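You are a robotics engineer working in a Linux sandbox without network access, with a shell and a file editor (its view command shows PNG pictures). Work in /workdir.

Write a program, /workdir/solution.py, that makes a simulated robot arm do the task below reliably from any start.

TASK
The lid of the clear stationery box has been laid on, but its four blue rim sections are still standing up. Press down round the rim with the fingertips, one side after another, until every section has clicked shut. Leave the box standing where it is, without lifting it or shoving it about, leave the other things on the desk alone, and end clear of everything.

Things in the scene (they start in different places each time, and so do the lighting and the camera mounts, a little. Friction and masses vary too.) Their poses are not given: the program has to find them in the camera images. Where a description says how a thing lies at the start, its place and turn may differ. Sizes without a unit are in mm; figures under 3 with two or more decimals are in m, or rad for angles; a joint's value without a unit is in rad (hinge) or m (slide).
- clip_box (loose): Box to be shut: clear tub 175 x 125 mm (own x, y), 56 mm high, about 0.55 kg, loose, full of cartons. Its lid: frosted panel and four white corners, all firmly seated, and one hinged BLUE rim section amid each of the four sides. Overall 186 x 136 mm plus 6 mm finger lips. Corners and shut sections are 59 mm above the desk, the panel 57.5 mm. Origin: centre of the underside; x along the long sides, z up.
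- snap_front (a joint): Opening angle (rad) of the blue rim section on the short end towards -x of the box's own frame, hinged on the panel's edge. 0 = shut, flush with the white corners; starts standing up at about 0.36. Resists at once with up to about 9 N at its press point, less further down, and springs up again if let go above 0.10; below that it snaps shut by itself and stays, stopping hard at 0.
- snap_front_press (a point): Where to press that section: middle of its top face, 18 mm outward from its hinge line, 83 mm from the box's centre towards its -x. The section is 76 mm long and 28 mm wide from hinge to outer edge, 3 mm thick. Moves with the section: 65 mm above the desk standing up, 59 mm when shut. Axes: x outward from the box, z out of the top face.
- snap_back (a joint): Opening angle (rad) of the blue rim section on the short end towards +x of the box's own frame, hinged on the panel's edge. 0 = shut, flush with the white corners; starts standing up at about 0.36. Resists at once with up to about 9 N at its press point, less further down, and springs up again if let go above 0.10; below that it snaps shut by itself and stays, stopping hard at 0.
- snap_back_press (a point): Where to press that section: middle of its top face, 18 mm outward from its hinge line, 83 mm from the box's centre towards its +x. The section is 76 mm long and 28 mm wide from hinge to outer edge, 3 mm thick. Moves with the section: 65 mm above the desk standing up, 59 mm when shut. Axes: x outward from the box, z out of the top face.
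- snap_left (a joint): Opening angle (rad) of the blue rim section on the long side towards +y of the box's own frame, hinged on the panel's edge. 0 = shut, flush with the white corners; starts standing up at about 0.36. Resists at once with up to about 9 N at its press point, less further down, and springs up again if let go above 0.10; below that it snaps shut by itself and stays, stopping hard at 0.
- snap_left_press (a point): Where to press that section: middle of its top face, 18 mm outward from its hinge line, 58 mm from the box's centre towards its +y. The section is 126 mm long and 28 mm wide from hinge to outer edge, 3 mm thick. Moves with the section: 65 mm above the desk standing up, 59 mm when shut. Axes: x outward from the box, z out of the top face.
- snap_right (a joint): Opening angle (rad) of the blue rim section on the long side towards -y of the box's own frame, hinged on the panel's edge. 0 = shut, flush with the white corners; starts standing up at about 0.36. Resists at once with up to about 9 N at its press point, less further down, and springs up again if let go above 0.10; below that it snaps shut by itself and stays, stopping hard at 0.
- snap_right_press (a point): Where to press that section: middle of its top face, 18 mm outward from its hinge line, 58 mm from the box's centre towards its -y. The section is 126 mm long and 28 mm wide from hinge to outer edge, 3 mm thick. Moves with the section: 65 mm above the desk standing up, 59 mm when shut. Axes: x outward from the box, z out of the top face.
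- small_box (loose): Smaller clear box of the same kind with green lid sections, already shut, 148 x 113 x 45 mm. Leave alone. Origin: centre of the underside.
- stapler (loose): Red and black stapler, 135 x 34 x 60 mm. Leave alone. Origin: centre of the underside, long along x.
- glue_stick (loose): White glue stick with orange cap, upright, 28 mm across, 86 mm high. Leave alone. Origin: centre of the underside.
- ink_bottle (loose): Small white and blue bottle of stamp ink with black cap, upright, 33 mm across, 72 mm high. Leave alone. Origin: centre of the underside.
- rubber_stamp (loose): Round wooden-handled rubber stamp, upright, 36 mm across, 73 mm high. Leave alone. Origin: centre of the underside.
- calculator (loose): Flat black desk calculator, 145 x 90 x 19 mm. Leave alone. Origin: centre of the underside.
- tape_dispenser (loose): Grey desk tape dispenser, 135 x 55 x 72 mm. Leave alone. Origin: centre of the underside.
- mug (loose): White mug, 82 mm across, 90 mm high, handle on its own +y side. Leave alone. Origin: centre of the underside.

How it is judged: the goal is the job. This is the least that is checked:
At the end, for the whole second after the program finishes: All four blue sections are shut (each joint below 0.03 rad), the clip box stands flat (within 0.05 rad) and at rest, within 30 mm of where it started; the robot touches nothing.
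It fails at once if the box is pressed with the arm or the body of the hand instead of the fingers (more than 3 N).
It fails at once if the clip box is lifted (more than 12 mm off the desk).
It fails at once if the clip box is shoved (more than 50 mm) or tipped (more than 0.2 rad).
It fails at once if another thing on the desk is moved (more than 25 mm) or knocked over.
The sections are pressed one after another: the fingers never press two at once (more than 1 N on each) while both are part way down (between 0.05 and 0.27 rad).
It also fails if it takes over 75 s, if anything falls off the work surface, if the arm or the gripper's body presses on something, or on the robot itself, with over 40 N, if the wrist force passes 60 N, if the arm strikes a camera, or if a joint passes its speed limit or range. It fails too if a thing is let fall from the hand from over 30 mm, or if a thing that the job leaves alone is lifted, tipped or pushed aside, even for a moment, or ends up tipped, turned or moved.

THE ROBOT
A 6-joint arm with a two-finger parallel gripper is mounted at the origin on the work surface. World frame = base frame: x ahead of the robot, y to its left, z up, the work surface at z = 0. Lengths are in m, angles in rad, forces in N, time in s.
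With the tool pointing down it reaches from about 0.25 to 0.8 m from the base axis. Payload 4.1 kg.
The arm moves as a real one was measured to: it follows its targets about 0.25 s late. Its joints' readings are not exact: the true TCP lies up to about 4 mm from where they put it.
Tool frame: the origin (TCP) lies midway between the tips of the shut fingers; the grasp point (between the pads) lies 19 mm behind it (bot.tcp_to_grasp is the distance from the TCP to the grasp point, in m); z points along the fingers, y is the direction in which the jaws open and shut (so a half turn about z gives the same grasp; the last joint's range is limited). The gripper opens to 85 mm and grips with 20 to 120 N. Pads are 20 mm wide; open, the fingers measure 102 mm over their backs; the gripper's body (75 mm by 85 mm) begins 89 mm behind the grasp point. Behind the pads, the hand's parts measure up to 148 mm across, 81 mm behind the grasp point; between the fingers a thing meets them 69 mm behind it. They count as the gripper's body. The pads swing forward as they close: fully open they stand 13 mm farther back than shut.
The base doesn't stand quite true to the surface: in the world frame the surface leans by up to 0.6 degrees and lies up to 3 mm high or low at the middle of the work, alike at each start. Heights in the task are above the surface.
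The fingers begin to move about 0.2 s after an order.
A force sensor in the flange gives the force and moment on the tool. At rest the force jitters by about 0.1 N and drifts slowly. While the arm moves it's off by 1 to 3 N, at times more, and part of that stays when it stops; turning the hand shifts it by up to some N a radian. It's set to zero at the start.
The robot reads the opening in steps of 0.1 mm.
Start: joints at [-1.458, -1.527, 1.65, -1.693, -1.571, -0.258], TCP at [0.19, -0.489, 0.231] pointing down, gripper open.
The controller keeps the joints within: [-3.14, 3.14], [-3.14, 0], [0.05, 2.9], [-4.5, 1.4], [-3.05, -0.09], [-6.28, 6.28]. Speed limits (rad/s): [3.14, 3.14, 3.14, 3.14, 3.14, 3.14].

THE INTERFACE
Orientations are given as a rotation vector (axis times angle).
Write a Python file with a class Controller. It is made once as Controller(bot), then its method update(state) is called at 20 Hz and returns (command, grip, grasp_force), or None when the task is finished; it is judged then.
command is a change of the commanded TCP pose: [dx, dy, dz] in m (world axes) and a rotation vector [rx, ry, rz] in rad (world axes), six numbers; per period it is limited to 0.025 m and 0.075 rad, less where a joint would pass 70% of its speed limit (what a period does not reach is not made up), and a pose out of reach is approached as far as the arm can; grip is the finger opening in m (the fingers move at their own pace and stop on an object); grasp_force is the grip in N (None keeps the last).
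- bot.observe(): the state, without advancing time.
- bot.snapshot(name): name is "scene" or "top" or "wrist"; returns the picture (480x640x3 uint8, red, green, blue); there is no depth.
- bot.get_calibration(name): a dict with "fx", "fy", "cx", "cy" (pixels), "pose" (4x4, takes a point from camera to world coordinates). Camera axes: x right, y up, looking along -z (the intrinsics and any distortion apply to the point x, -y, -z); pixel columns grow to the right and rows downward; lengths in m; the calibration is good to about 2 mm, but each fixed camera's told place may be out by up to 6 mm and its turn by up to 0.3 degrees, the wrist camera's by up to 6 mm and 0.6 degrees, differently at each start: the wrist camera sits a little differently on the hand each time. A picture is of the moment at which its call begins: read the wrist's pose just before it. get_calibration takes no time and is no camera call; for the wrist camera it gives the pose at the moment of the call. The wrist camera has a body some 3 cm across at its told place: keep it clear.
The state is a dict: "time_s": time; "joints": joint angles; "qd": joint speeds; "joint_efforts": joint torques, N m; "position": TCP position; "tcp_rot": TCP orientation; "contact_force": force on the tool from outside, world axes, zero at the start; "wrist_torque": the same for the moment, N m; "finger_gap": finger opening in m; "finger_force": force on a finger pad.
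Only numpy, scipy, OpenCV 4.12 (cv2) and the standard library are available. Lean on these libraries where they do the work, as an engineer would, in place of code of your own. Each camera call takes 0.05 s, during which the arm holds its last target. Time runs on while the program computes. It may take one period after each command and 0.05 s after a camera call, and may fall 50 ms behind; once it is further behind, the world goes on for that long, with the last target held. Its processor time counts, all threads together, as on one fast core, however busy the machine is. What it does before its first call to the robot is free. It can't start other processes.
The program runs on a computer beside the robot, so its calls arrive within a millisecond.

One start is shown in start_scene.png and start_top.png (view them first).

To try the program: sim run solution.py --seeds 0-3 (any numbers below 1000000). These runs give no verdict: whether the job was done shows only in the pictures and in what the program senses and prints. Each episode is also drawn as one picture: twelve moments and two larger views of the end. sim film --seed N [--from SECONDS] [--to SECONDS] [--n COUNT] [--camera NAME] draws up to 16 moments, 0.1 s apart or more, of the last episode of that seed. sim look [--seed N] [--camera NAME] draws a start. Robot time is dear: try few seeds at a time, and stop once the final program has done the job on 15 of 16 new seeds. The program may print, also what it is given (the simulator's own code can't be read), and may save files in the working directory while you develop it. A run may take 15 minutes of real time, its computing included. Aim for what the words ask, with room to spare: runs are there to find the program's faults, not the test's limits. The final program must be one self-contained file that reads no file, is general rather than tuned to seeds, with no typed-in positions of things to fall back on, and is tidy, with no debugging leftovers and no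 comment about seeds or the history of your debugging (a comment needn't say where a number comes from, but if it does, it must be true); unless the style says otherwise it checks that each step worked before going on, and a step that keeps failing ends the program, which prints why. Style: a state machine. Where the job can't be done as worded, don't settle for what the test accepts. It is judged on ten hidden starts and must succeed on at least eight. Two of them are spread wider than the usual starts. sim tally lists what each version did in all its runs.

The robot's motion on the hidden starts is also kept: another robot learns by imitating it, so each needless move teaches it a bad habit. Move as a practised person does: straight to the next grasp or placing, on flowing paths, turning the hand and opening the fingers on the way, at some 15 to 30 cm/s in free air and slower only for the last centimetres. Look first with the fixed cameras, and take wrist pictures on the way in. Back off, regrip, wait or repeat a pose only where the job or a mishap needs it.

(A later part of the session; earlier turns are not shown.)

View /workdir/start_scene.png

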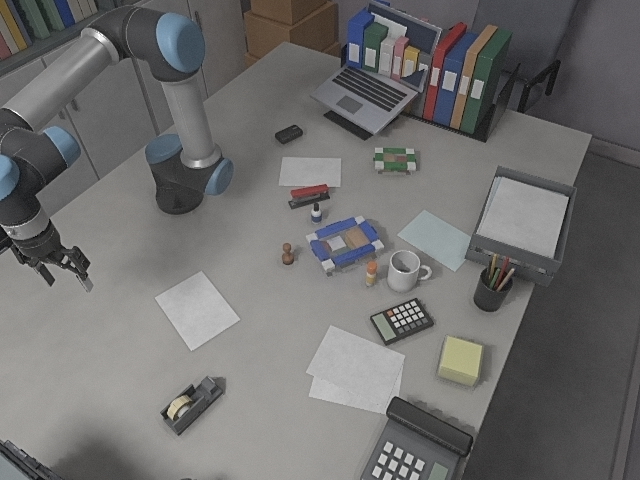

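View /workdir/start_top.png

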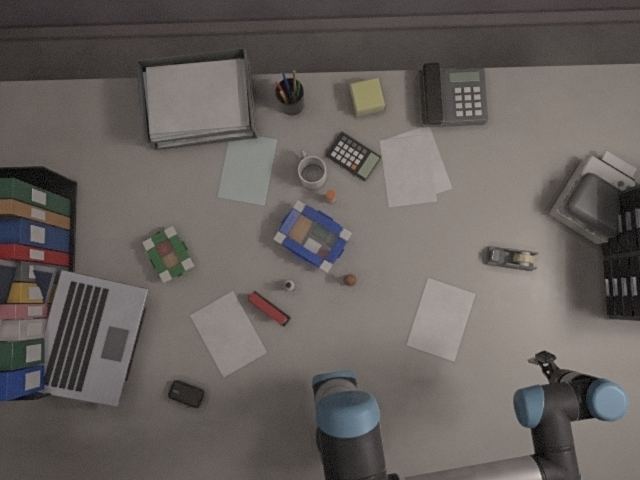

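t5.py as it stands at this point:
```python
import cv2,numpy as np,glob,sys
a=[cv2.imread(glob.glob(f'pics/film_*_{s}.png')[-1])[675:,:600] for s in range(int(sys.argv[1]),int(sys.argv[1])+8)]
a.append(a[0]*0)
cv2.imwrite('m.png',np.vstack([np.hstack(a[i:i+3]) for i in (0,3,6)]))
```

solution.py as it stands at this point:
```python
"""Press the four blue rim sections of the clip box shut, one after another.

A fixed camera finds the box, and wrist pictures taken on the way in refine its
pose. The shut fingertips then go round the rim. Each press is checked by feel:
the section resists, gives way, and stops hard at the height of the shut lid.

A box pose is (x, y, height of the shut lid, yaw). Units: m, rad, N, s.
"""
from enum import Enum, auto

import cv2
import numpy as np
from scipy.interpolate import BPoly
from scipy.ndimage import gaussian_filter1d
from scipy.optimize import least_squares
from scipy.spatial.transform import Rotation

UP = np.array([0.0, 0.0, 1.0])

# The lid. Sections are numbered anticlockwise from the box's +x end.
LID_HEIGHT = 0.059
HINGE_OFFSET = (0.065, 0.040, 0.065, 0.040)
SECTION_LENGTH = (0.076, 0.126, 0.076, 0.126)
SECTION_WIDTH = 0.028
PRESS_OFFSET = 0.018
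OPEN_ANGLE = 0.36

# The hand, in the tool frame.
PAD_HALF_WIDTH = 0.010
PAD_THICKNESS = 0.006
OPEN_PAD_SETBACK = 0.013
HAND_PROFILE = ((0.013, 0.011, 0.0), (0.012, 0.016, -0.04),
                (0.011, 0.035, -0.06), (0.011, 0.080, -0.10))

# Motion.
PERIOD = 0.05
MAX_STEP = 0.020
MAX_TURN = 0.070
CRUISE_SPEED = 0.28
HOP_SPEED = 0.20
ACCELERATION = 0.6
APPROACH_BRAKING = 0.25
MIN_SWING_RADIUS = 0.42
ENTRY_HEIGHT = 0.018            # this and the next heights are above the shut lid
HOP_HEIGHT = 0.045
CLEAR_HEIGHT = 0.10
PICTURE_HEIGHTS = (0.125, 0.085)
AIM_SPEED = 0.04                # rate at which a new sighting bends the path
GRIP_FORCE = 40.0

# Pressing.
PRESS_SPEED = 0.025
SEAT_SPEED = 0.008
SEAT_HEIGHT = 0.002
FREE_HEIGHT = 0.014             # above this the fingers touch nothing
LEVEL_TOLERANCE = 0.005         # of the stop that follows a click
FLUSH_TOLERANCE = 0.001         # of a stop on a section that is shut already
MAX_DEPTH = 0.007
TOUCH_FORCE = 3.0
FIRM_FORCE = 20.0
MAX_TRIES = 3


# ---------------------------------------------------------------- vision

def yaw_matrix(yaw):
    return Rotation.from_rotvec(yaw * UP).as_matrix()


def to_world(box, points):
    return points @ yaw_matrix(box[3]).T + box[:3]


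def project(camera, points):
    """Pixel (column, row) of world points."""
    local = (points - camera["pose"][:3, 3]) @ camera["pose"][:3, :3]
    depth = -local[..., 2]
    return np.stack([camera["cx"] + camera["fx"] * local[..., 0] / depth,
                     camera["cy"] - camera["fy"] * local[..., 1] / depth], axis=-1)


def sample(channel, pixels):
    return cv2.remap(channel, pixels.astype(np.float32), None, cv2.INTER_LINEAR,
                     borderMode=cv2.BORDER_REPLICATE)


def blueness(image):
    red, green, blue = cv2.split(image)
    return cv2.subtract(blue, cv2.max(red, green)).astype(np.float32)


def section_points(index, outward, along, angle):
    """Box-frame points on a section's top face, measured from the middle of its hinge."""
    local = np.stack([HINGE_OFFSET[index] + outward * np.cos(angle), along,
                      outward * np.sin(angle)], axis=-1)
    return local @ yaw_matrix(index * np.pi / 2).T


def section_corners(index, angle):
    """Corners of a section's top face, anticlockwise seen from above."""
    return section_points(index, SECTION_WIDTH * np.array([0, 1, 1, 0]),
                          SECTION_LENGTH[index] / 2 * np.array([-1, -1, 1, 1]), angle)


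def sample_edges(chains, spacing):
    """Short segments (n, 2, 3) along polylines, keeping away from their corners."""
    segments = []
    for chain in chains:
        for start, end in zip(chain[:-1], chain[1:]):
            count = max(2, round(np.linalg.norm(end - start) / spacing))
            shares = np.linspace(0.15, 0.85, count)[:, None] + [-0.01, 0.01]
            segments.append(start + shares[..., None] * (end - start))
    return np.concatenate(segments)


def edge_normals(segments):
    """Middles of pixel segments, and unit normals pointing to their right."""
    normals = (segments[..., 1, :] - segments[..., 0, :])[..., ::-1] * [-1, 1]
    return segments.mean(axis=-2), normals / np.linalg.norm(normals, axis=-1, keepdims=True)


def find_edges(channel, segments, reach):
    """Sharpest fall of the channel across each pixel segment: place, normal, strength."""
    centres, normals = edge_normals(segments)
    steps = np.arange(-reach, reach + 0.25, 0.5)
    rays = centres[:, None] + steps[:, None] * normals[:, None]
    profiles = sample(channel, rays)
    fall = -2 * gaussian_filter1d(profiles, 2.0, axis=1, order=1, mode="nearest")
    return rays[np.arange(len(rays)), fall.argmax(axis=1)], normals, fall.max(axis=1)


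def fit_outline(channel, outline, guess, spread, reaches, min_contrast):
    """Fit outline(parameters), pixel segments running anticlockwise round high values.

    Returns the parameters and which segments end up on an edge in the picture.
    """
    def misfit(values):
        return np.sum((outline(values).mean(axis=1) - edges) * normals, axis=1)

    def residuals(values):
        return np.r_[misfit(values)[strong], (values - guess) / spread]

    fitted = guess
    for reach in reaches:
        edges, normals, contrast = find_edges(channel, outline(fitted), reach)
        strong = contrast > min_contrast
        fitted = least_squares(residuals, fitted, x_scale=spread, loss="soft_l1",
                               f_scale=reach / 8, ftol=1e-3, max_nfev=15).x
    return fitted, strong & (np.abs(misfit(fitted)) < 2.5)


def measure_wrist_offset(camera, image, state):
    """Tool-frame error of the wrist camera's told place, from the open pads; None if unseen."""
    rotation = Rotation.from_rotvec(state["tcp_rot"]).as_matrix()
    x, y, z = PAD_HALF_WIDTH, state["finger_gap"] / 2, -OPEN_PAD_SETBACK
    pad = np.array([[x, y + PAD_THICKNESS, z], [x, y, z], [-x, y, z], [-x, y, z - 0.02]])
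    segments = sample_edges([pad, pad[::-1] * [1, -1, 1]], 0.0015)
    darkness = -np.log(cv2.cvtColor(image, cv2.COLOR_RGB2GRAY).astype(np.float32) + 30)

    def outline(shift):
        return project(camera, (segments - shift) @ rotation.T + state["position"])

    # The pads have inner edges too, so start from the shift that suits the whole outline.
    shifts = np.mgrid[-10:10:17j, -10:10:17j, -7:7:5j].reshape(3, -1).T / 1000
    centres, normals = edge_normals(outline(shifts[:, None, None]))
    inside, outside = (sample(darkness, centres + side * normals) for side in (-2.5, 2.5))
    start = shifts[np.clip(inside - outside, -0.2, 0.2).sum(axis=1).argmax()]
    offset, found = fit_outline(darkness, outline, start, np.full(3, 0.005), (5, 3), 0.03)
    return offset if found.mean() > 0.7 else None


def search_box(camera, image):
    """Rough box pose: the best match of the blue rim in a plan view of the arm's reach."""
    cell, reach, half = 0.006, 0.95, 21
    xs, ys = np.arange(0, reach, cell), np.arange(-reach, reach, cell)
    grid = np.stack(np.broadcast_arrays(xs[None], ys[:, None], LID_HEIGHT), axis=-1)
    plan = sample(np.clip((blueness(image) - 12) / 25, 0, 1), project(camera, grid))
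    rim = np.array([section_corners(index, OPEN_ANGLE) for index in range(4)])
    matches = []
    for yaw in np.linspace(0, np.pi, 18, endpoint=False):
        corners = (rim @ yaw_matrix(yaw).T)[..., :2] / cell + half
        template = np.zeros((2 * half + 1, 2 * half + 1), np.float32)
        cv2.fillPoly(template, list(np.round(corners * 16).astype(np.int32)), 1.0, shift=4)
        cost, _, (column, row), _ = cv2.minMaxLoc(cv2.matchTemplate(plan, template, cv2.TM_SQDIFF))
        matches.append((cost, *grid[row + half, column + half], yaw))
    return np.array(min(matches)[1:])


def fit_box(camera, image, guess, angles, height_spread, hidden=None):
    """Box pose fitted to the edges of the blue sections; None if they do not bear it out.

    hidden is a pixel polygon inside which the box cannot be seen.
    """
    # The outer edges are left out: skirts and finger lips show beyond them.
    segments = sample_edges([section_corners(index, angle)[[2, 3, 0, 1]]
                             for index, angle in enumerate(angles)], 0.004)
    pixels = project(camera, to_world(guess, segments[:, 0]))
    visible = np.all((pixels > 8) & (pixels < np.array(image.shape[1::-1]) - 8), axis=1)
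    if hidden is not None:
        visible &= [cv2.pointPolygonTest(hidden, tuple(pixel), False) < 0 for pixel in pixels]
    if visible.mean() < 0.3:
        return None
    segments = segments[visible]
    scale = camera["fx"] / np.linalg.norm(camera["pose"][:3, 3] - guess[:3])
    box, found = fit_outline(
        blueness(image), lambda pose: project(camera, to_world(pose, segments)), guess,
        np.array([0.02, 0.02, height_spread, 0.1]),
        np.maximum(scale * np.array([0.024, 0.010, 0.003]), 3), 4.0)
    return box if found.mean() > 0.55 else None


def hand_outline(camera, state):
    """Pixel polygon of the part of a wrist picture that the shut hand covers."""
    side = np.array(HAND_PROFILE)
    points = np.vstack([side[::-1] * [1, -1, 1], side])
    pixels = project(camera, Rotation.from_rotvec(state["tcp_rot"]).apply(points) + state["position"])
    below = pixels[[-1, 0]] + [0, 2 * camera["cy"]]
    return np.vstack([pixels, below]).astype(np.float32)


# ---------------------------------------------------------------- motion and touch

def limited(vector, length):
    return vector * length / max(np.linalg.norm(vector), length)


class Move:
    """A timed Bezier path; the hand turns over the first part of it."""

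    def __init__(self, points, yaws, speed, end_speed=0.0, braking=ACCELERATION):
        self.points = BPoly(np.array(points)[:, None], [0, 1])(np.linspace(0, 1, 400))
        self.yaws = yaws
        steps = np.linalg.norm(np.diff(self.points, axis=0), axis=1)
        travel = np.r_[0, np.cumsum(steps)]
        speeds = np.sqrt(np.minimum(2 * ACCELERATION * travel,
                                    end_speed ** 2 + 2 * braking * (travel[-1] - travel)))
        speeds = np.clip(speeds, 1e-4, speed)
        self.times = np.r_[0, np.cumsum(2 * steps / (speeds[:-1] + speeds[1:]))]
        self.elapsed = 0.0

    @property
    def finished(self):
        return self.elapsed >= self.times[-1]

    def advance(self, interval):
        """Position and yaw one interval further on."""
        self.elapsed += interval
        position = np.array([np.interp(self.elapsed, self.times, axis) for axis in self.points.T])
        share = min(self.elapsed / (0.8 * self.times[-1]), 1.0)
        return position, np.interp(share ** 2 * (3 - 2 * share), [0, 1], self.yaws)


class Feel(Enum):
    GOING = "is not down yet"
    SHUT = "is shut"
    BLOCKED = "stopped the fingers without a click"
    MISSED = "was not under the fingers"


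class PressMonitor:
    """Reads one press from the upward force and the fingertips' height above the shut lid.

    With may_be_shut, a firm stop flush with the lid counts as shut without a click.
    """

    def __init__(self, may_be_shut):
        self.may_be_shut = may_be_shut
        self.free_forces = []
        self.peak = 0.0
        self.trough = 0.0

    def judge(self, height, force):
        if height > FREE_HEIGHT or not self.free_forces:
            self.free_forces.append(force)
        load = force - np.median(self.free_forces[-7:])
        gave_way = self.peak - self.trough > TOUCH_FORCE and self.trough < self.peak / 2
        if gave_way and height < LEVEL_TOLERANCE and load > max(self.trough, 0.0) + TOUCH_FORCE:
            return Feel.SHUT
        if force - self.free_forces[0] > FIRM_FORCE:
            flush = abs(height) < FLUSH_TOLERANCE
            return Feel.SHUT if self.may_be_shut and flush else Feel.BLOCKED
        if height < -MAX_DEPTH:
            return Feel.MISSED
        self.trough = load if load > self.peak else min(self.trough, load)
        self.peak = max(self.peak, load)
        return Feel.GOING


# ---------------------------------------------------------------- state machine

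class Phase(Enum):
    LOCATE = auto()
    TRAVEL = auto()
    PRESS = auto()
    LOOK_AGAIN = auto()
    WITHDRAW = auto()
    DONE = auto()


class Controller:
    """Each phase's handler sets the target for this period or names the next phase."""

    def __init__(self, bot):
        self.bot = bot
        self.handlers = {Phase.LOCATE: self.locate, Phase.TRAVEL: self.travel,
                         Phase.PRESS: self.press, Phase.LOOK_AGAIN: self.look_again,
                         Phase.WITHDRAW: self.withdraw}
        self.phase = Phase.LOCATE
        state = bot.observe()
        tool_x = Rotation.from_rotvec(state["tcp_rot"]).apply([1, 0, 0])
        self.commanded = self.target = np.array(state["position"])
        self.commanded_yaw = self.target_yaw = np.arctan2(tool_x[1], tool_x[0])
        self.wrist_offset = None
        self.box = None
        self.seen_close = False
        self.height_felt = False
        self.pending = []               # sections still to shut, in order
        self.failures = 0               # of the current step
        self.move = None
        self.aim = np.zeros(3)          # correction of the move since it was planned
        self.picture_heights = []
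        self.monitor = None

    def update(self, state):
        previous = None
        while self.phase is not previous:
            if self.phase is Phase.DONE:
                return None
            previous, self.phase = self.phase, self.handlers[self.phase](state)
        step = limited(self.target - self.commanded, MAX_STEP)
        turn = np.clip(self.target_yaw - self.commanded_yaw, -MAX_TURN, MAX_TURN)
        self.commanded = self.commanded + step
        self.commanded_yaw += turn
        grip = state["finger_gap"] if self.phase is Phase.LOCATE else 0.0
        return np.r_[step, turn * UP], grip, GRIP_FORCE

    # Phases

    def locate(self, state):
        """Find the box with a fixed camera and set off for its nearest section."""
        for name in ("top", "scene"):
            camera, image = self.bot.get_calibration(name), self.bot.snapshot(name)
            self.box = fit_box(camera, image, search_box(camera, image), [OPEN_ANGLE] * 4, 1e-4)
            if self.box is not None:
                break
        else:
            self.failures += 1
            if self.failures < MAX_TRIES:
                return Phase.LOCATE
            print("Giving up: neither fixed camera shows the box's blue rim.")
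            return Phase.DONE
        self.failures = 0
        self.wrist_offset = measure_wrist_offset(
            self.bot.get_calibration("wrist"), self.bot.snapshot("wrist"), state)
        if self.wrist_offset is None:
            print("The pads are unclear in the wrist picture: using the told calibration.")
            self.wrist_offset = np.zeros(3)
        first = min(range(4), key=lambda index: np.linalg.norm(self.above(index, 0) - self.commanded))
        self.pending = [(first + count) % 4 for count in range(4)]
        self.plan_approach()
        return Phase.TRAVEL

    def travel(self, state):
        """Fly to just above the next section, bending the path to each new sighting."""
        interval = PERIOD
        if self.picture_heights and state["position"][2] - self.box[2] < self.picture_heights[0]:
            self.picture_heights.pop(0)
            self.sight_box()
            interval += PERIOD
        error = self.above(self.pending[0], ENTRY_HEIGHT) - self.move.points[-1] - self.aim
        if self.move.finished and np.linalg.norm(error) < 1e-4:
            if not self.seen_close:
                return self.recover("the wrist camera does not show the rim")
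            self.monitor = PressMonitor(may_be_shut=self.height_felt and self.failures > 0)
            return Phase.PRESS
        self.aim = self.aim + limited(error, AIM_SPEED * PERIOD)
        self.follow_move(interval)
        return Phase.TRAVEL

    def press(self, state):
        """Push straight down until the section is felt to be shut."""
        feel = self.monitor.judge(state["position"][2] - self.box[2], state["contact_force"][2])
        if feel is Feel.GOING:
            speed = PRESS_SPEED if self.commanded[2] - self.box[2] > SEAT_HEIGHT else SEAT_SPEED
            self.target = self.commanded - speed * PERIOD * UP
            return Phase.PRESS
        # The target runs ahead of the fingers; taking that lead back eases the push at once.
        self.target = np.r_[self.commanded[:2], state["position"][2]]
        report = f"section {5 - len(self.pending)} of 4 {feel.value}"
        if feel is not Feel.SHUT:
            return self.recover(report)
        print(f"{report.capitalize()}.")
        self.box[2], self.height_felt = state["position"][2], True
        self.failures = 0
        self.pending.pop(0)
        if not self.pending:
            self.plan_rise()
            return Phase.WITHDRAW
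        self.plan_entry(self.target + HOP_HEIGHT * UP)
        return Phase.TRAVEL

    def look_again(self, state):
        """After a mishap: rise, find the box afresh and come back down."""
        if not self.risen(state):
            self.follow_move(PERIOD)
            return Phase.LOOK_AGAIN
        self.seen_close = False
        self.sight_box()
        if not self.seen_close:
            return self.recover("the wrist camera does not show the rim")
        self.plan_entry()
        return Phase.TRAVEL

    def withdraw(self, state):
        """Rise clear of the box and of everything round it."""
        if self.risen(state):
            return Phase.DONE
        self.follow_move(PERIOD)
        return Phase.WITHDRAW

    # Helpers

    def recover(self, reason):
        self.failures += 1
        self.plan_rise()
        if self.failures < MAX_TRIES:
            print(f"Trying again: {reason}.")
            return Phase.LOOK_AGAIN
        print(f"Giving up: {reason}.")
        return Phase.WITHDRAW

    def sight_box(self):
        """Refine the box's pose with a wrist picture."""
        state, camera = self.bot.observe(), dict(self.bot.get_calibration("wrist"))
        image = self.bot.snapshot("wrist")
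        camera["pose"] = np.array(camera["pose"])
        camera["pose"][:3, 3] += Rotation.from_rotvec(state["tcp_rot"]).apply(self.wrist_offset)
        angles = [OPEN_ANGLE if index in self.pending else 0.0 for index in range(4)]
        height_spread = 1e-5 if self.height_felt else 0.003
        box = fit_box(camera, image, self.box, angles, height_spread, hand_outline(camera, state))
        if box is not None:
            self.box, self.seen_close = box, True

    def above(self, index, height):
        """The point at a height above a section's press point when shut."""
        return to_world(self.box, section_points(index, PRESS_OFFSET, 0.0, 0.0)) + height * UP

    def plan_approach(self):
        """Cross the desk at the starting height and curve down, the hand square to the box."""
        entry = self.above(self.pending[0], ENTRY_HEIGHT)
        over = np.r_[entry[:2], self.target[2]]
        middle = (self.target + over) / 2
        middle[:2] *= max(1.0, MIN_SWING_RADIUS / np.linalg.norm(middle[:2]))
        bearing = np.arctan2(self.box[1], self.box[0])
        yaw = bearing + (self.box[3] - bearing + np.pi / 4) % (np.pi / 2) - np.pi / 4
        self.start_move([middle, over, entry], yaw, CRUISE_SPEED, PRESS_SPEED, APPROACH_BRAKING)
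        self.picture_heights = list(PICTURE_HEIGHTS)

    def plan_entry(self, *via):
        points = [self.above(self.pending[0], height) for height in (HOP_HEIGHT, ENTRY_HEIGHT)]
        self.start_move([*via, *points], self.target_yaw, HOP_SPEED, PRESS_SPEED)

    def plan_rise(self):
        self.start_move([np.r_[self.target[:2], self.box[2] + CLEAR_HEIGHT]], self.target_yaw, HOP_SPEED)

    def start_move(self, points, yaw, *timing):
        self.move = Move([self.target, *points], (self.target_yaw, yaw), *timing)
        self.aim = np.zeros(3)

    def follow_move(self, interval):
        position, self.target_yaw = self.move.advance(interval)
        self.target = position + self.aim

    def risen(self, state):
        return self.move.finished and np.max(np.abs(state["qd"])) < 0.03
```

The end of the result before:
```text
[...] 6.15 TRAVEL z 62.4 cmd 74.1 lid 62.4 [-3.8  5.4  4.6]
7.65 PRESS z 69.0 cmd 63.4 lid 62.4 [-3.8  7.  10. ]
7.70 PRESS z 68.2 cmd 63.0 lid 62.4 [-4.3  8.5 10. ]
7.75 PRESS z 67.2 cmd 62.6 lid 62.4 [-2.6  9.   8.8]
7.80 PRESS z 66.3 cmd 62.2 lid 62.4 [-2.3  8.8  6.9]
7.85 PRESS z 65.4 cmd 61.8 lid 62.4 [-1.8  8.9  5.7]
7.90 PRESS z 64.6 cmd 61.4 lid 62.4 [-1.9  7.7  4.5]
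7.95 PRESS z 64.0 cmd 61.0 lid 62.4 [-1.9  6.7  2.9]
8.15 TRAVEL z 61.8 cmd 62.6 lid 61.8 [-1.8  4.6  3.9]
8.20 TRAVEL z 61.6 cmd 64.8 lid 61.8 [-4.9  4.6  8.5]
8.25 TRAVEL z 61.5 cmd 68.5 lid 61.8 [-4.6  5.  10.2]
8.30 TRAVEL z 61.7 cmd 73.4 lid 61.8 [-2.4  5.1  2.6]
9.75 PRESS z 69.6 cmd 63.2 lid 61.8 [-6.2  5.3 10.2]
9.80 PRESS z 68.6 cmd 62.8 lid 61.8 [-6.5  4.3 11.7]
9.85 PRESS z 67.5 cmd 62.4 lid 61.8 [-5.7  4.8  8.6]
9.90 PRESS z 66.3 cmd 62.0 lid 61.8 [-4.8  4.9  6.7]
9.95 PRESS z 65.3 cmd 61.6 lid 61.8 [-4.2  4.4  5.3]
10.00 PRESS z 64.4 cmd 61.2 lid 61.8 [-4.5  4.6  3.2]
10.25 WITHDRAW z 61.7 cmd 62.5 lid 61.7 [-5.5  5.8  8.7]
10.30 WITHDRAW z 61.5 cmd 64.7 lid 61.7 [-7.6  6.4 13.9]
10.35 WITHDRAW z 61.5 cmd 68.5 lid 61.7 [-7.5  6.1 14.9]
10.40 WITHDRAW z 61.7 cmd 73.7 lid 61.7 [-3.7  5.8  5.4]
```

```bash
cd /workdir; python3 - <<'E'
s=open('solution.py').read()
def rep(a,b):
    global s
    assert s.count(a)==1,a
    s=s.replace(a,b)
rep("SEAT_HEIGHT = 0.002\n","SEAT_HEIGHT = 0.002             # the press slows down here\nFIRST_SEAT_HEIGHT = 0.005       # or here, until the lid's height has been felt\n")
rep("LEVEL_TOLERANCE = 0.005","LEVEL_TOLERANCE = 0.007")
rep("TOUCH_FORCE = 3.0\n","TOUCH_FORCE = 3.0\nMIN_RESISTANCE = 5.0\n")
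rep("self.peak - self.trough > TOUCH_FORCE and","self.peak > MIN_RESISTANCE and")
rep('''            speed = PRESS_SPEED if self.commanded[2] - self.box[2] > SEAT_HEIGHT else''','''            slow_from = self.box[2] + (SEAT_HEIGHT if self.height_felt else FIRST_SEAT_HEIGHT)
            speed = PRESS_SPEED if self.commanded[2] > slow_from else''')
open('solution.py','w').write(s)
E
sim run solution.py --seeds 2000-2007 | grep -v -e printed -e drawn | tr -s ' ' | paste -sd' ' | sed 's/seed /\nseed /g; s/peaks ([^)]*)//g'; python3 t5.py 2000
```

View /workdir/m.png

```text

seed 2000: ran (13.4 s)  : {'wrist_N': 11.81, 'joint_speed': 0.2}  Section 1 of 4 is shut.  Section 2 of 4 is shut.  Section 3 of 4 is shut.  Section 4 of 4 is shut. 
seed 2001: ran (12.95 s)  : {'wrist_N': 16.32, 'joint_speed': 0.2}  Section 1 of 4 is shut.  Section 2 of 4 is shut.  Section 3 of 4 is shut.  Section 4 of 4 is shut. 
seed 2002: ran (13.25 s)  : {'wrist_N': 11.8, 'joint_speed': 0.2}  Section 1 of 4 is shut.  Section 2 of 4 is shut.  Section 3 of 4 is shut.  Section 4 of 4 is shut. 
seed 2003: ran (13.35 s)  : {'wrist_N': 17.23, 'joint_speed': 0.24}  Section 1 of 4 is shut.  Section 2 of 4 is shut.  Section 3 of 4 is shut.  Section 4 of 4 is shut. 
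seed 2004: ran (13.35 s)  : {'wrist_N': 13.15, 'joint_speed': 0.2}  Section 1 of 4 is shut.  Section 2 of 4 is shut.  Section 3 of 4 is shut.  Section 4 of 4 is shut. 
seed 2005: ran (12.8 s)  : {'wrist_N': 14.09, 'joint_speed': 0.2}  Section 1 of 4 is shut.  Section 2 of 4 is shut.  Section 3 of 4 is shut.  Section 4 of 4 is shut. 
seed 2006: ran (13.0 s)  : {'wrist_N': 12.55, 'joint_speed': 0.2}  Section 1 of 4 is shut.  Section 2 of 4 is shut.  Section 3 of 4 is shut.  Section 4 of 4 is shut. 
seed 2007: ran (13.5 s)  : {'wrist_N': 13.2, 'joint_speed': 0.21}  Section 1 of 4 is shut.  Section 2 of 4 is shut.  Section 3 of 4 is shut.  Section 4 of 4 is shut. 8 run
```

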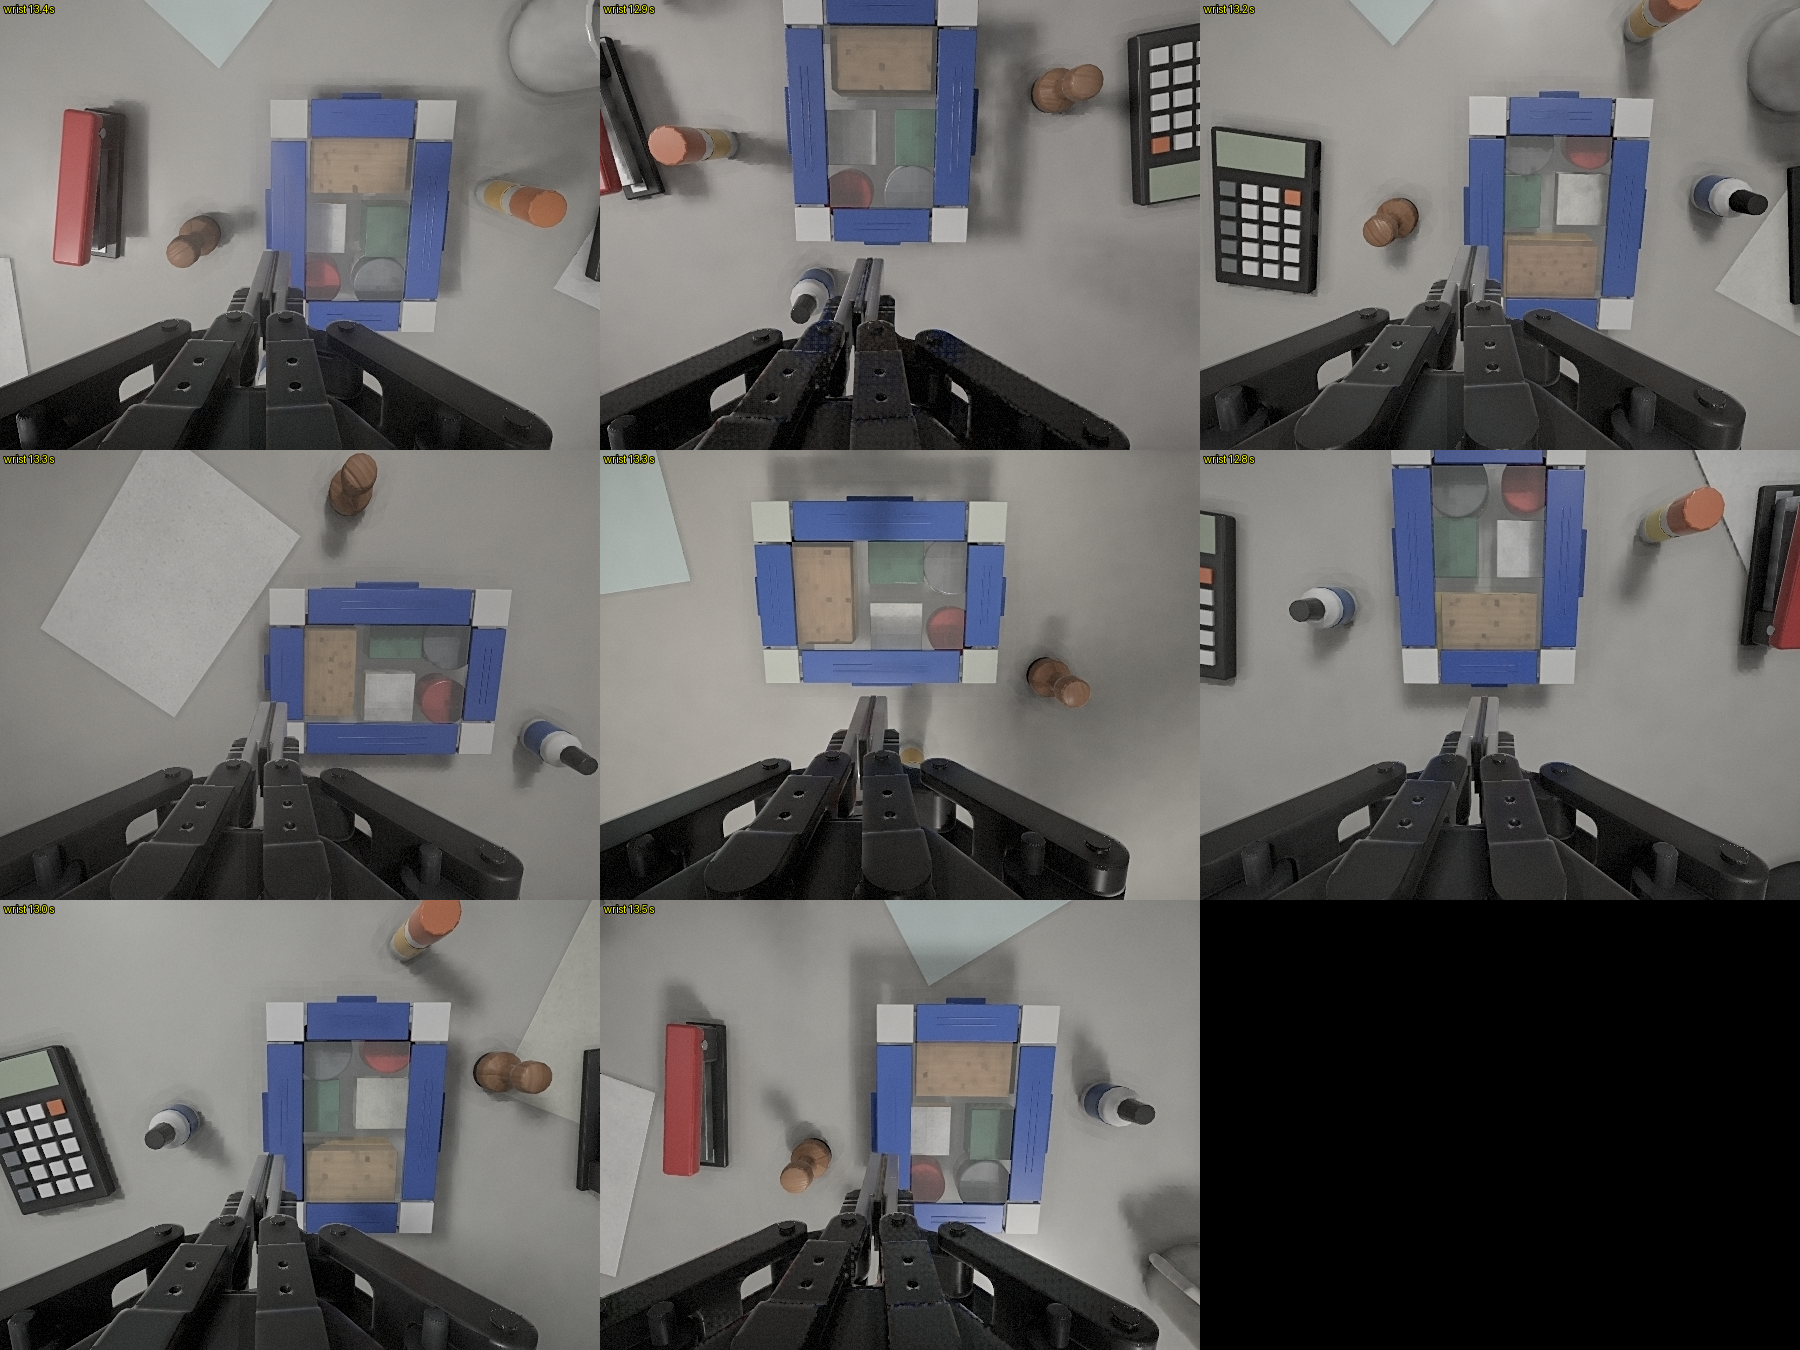

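```bash
cd /workdir; sim run solution.py --seeds 2008-2015 | grep -v -e printed -e drawn | tr -s ' ' | paste -sd' ' | sed 's/seed /\nseed /g; s/peaks ([^)]*)//g'; python3 t5.py 2008; sim tally
python3 - <<'E'
import cv2,numpy as np,glob
o=[]
for s in range(2000,2016):
    f=cv2.imread(glob.glob(f'pics/film_*_{s}.png')[-1]); a,b=f[:225,:300],f[450:675,900:1200]
    o.append(cv2.resize(cv2.addWeighted(a,.45,cv2.merge([a[...,0]*0]*2+[cv2.absdiff(a,b).max(2)]),4,0),None,fx=1.6,fy=1.6))
cv2.imwrite('m2.png',np.vstack([np.hstack(o[i:i+4]) for i in (0,4,8,12)]))
E
sed -n 1,65p solution.py
```

View /workdir/m.png

View /workdir/m2.png

```text

seed 2008: ran (12.75 s)  : {'wrist_N': 13.44, 'joint_speed': 0.19}  Section 1 of 4 is shut.  Section 2 of 4 is shut.  Section 3 of 4 is shut.  Section 4 of 4 is shut. 
seed 2009: ran (13.2 s)  : {'wrist_N': 11.29, 'joint_speed': 0.21}  Section 1 of 4 is shut.  Section 2 of 4 is shut.  Section 3 of 4 is shut.  Section 4 of 4 is shut. 
seed 2010: ran (13.1 s)  : {'wrist_N': 12.34, 'joint_speed': 0.2}  Section 1 of 4 is shut.  Section 2 of 4 is shut.  Section 3 of 4 is shut.  Section 4 of 4 is shut. 
seed 2011: ran (12.95 s)  : {'wrist_N': 17.06, 'joint_speed': 0.23}  Section 1 of 4 is shut.  Section 2 of 4 is shut.  Section 3 of 4 is shut.  Section 4 of 4 is shut. 
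seed 2012: ran (13.0 s)  : {'wrist_N': 12.11, 'joint_speed': 0.2}  Section 1 of 4 is shut.  Section 2 of 4 is shut.  Section 3 of 4 is shut.  Section 4 of 4 is shut. 
seed 2013: ran (12.55 s)  : {'wrist_N': 12.12, 'joint_speed': 0.18}  Section 1 of 4 is shut.  Section 2 of 4 is shut.  Section 3 of 4 is shut.  Section 4 of 4 is shut. 
seed 2014: ran (13.15 s)  : {'wrist_N': 16.33, 'joint_speed': 0.21}  Section 1 of 4 is shut.  Section 2 of 4 is shut.  Section 3 of 4 is shut.  Section 4 of 4 is shut. 
seed 2015: ran (12.65 s)  : {'wrist_N': 15.09, 'joint_speed': 0.18}  Section 1 of 4 is shut.  Section 2 of 4 is shut.  Section 3 of 4 is shut.  Section 4 of 4 is shut. 8 run
version 1, probe.py: 1 runs, on seeds 0; peak wrist force 0 N, highest fall 0 mm, largest shift of a thing to be left alone 0 mm
version 2, probe2.py: 1 runs, on seeds 1; peak wrist force 23 N, highest fall 0 mm, largest shift of a thing to be left alone 3 mm
version 3, probe.py: 11 runs, on seeds 20-30; peak wrist force 0 N, highest fall 0 mm, largest shift of a thing to be left alone 0 mm
version 4, dev.py: 3 runs, on seeds 1,10,14; peak wrist force 15 N, highest fall 0 mm, largest shift of a thing to be left alone 2 mm
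version 5, fault.py: 1 runs, on seeds 1; peak wrist force 30 N, highest fall 0 mm, largest shift of a thing to be left alone 2 mm
version 6, fault.py: 1 runs, on seeds 1; peak wrist force 27 N, highest fall 0 mm, largest shift of a thing to be left alone 2 mm
version 7, solution.py: 8 runs, on seeds 1000-1007; peak wrist force 23 N, highest fall 0 mm, largest shift of a thing to be left alone 2 mm
version 8, dev.py: 1 runs, on seeds 1002; peak wrist force 23 N, highest fall 0 mm, largest shift of a thing to be left alone 1 mm
version 9, solution.py as it stands: 16 runs, on seeds 2000-2015; peak wrist force 17 N, highest fall 0 mm, largest shift of a thing to be left alone 1 mm
"""Press the four blue rim sections of the clip box shut, one after another.

A fixed camera finds the box, and wrist pictures taken on the way in refine its
pose. The shut fingertips then go round the rim. Each press is checked by feel:
the section resists, gives way, and stops hard at the height of the shut lid.

A box pose is (x, y, height of the shut lid, yaw). Units: m, rad, N, s.
"""
from enum import Enum, auto

import cv2
import numpy as np
from scipy.interpolate import BPoly
from scipy.ndimage import gaussian_filter1d
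from scipy.optimize import least_squares
from scipy.spatial.transform import Rotation

UP = np.array([0.0, 0.0, 1.0])

# The lid. Sections are numbered anticlockwise from the box's +x end.
LID_HEIGHT = 0.059
HINGE_OFFSET = (0.065, 0.040, 0.065, 0.040)
SECTION_LENGTH = (0.076, 0.126, 0.076, 0.126)
SECTION_WIDTH = 0.028
PRESS_OFFSET = 0.018
OPEN_ANGLE = 0.36

# The hand, in the tool frame.
PAD_HALF_WIDTH = 0.010
PAD_THICKNESS = 0.006
OPEN_PAD_SETBACK = 0.013
HAND_PROFILE = ((0.013, 0.011, 0.0), (0.012, 0.016, -0.04),
                (0.011, 0.035, -0.06), (0.011, 0.080, -0.10))

# Motion.
PERIOD = 0.05
MAX_STEP = 0.020
MAX_TURN = 0.070
CRUISE_SPEED = 0.28
HOP_SPEED = 0.20
ACCELERATION = 0.6
APPROACH_BRAKING = 0.25
MIN_SWING_RADIUS = 0.42
ENTRY_HEIGHT = 0.018            # this and the next heights are above the shut lid
HOP_HEIGHT = 0.045
CLEAR_HEIGHT = 0.10
PICTURE_HEIGHTS = (0.125, 0.085)
AIM_SPEED = 0.04                # rate at which a new sighting bends the path
GRIP_FORCE = 40.0

# Pressing.
PRESS_SPEED = 0.025
SEAT_SPEED = 0.008
SEAT_HEIGHT = 0.002             # the press slows down here
FIRST_SEAT_HEIGHT = 0.005       # or here, until the lid's height has been felt
FREE_HEIGHT = 0.014             # above this the fingers touch nothing
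LEVEL_TOLERANCE = 0.007         # of the stop that follows a click
FLUSH_TOLERANCE = 0.001         # of a stop on a section that is shut already
MAX_DEPTH = 0.007
TOUCH_FORCE = 3.0
MIN_RESISTANCE = 5.0
FIRM_FORCE = 20.0
MAX_TRIES = 3
```

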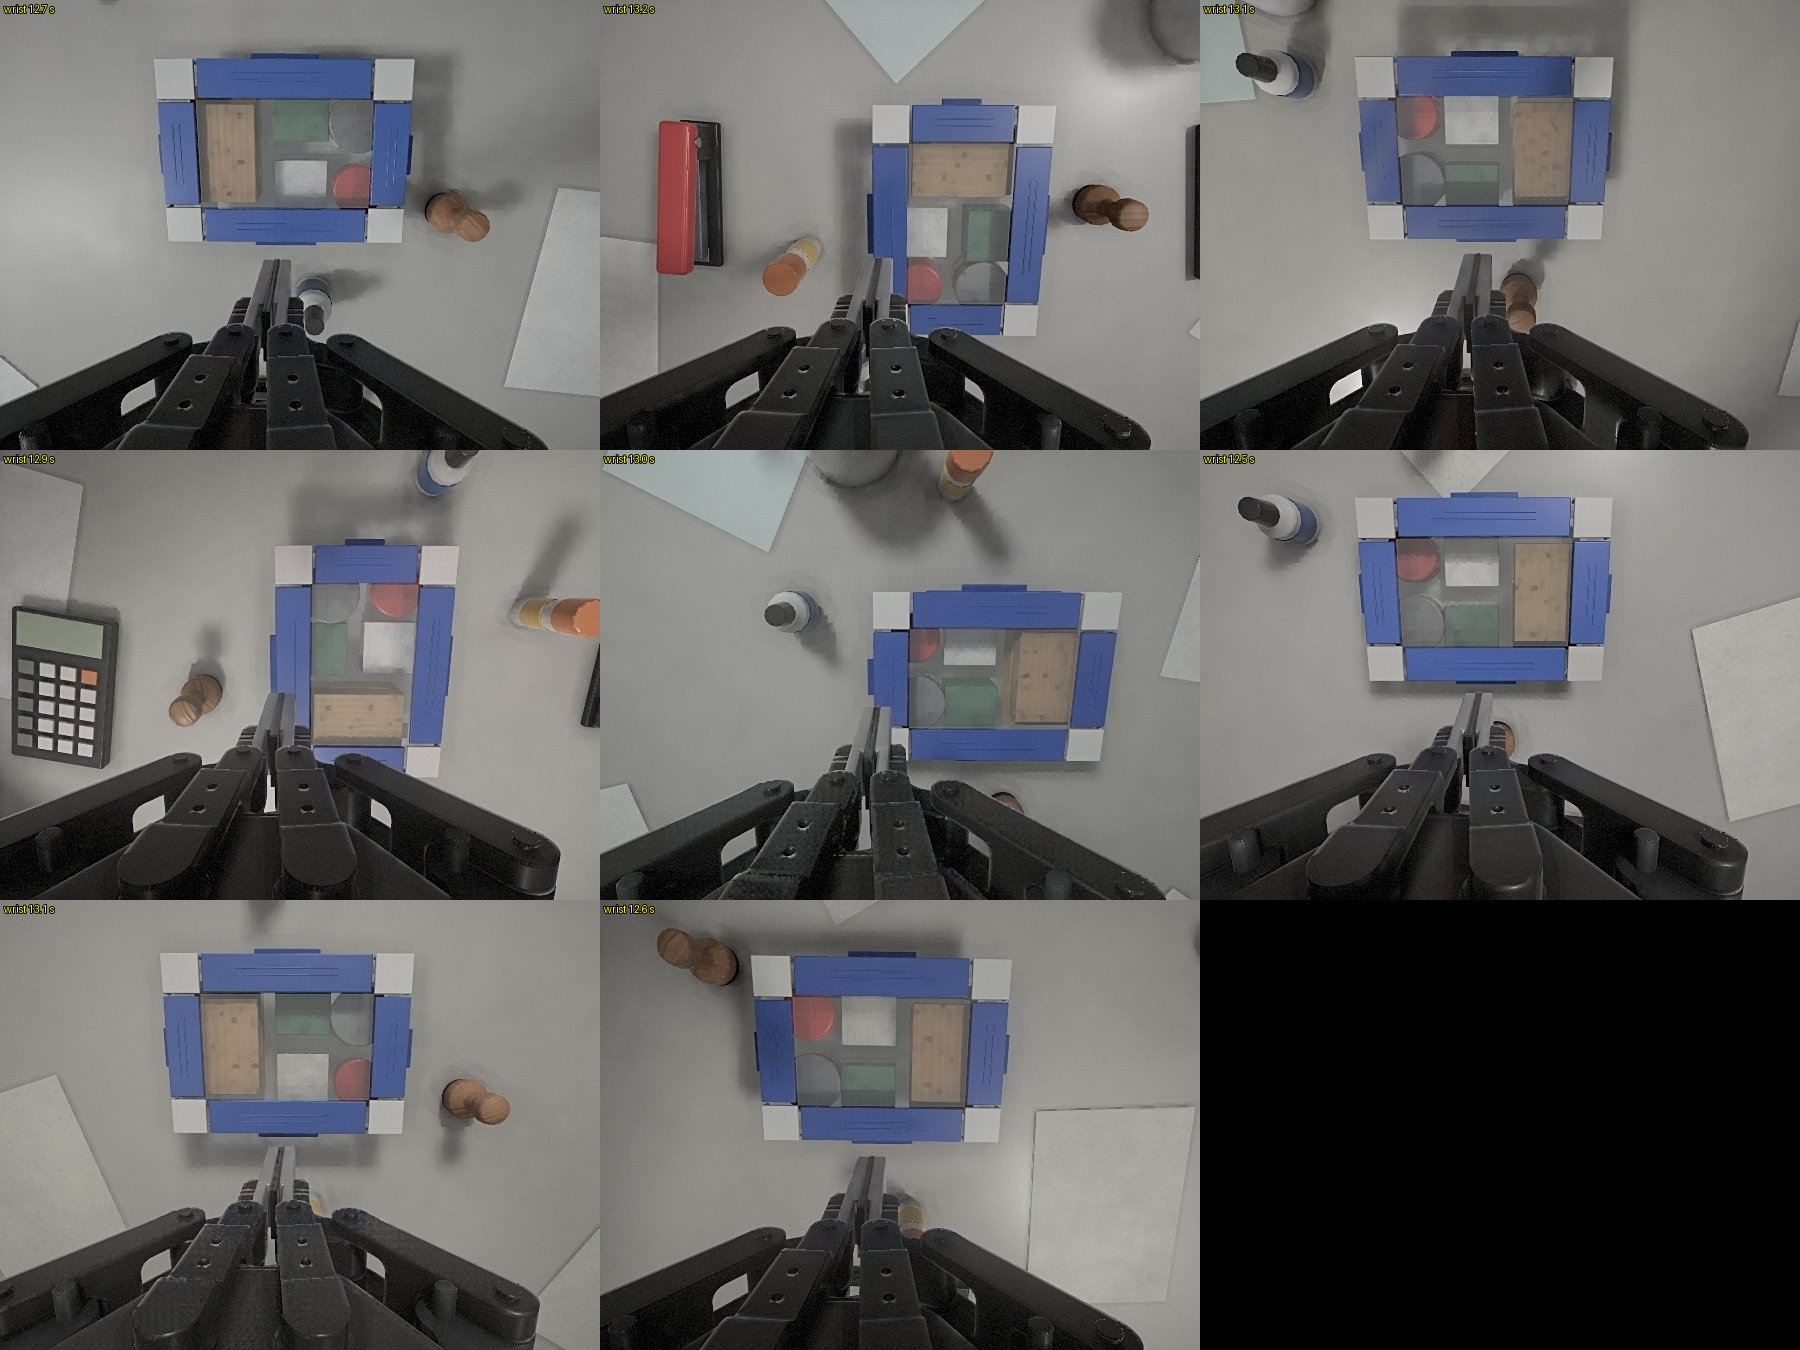

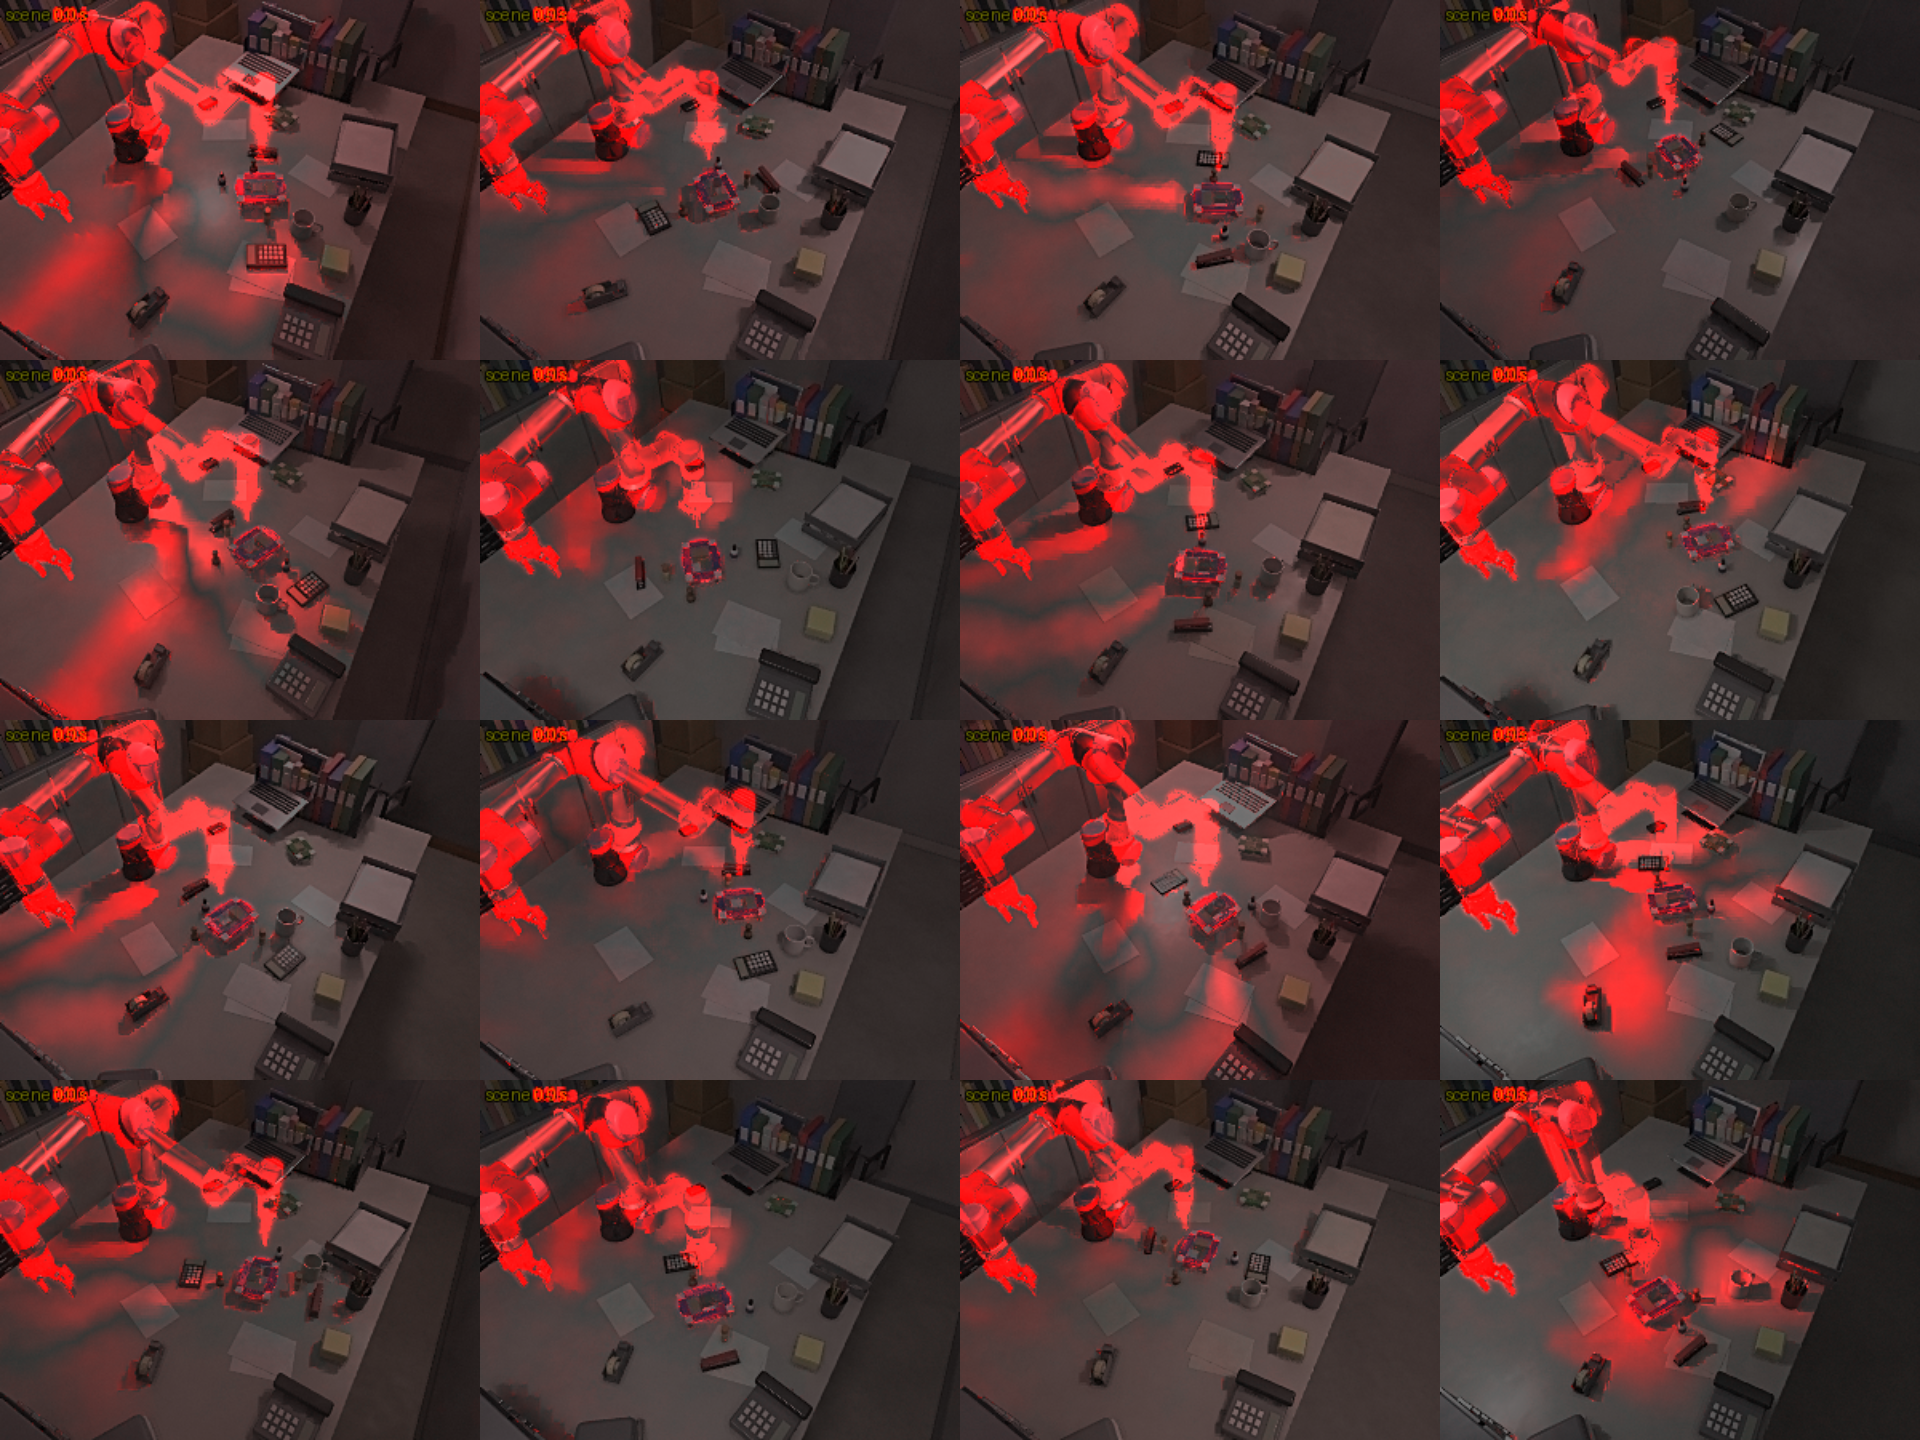

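```bash
cd /workdir; python3 - <<'E'
import cv2,numpy as np,pickle,glob
import solution as S
np.set_printoptions(suppress=True,precision=1)
d=pickle.load(open(glob.glob('data/q_*')[0],'rb'))
T=[p for p in d['pics'] if p[0]=='top'];c=T[0][2]
P=np.array([l[0]['position'] for l in d['log']])
g=[cv2.cvtColor(p[3],cv2.COLOR_RGB2GRAY).astype(np.float32) for p in T]
for n,(u,v,r,h) in dict(stamp=(230,217,10,.073),glue=(314,225,10,.086),ink=(303,272,10,.072),stapler=(325,302,14,.06),mug=(319,143,22,.09),calc=(195,182,28,.019),small=(158,245,28,.045),tape=(503,261,28,.072)).items():
    a,b=[x[v-r:v+r,u-r:u+r] for x in g]
    ray=c['pose'][:3,:3]@[(u-c['cx'])/c['fx'],-(v-c['cy'])/c['fy'],-1];o=c['pose'][:3,3];w=o+ray*(h-o[2])/ray[2]
    try: cc,W=cv2.findTransformECC(a,b,np.eye(2,3,dtype=np.float32),cv2.MOTION_TRANSLATION); m='%s mm (cc %.2f)'%(W[:,2]*2.85,cc)
    except cv2.error: m='hidden'
    print(n,m,'nearest TCP %.0f mm'%(np.linalg.norm(P-w,axis=1).min()*1e3))
Sx=[p for p in d['pics'] if p[0]=='scene'];u,v=S.project(Sx[0][2],np.array([.55,.15,.05])).astype(int)
a,b=[cv2.resize(p[3][v-70:v+70,u-105:u+105,::-1],None,fx=3,fy=3) for p in Sx]
cv2.imwrite('m.png',np.hstack([a,b,np.clip(128+3*(a.astype(int)-b),0,255).astype(np.uint8)]))
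E
```

View /workdir/m.png

```text
stamp [ 0.  -0.1] mm (cc 1.00) nearest TCP 65 mm
glue [ 0.1 -2.1] mm (cc 0.98) nearest TCP 92 mm
ink [11.6  2.5] mm (cc 0.43) nearest TCP 87 mm
stapler [-0.1  0.5] mm (cc 0.98) nearest TCP 155 mm
mug [ 1.2 -1. ] mm (cc 0.64) nearest TCP 253 mm
calc [-0.  0.] mm (cc 1.00) nearest TCP 231 mm
small [0. 0.] mm (cc 1.00) nearest TCP 259 mm
tape [-1.1 -0. ] mm (cc 0.92) nearest TCP 301 mm
```

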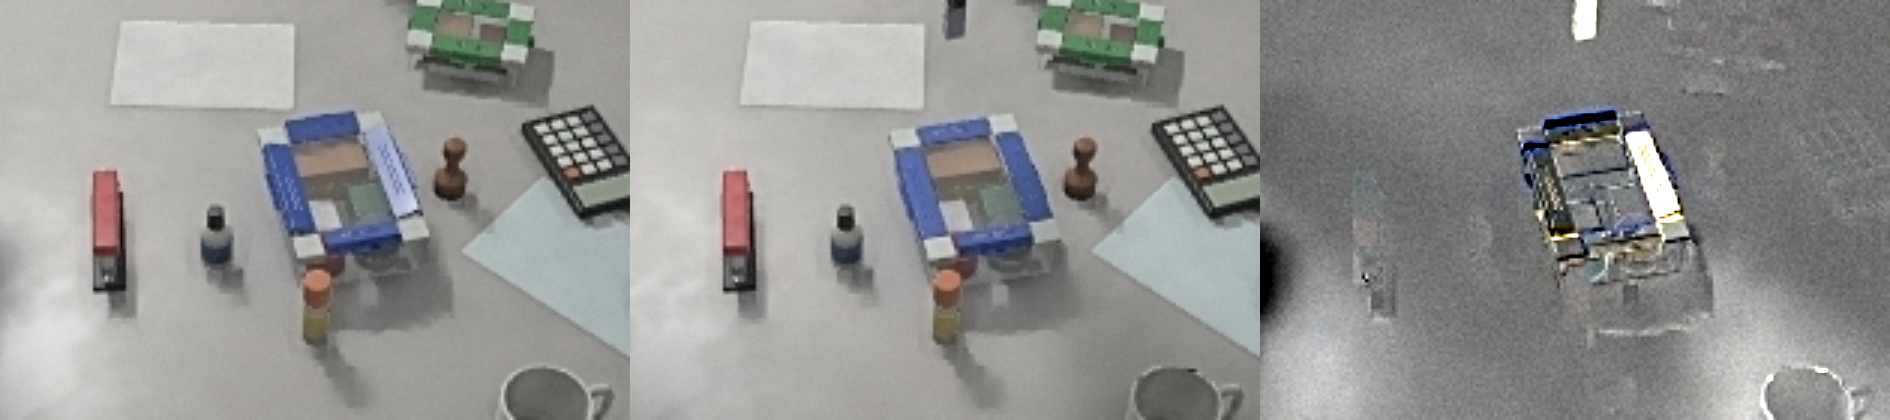

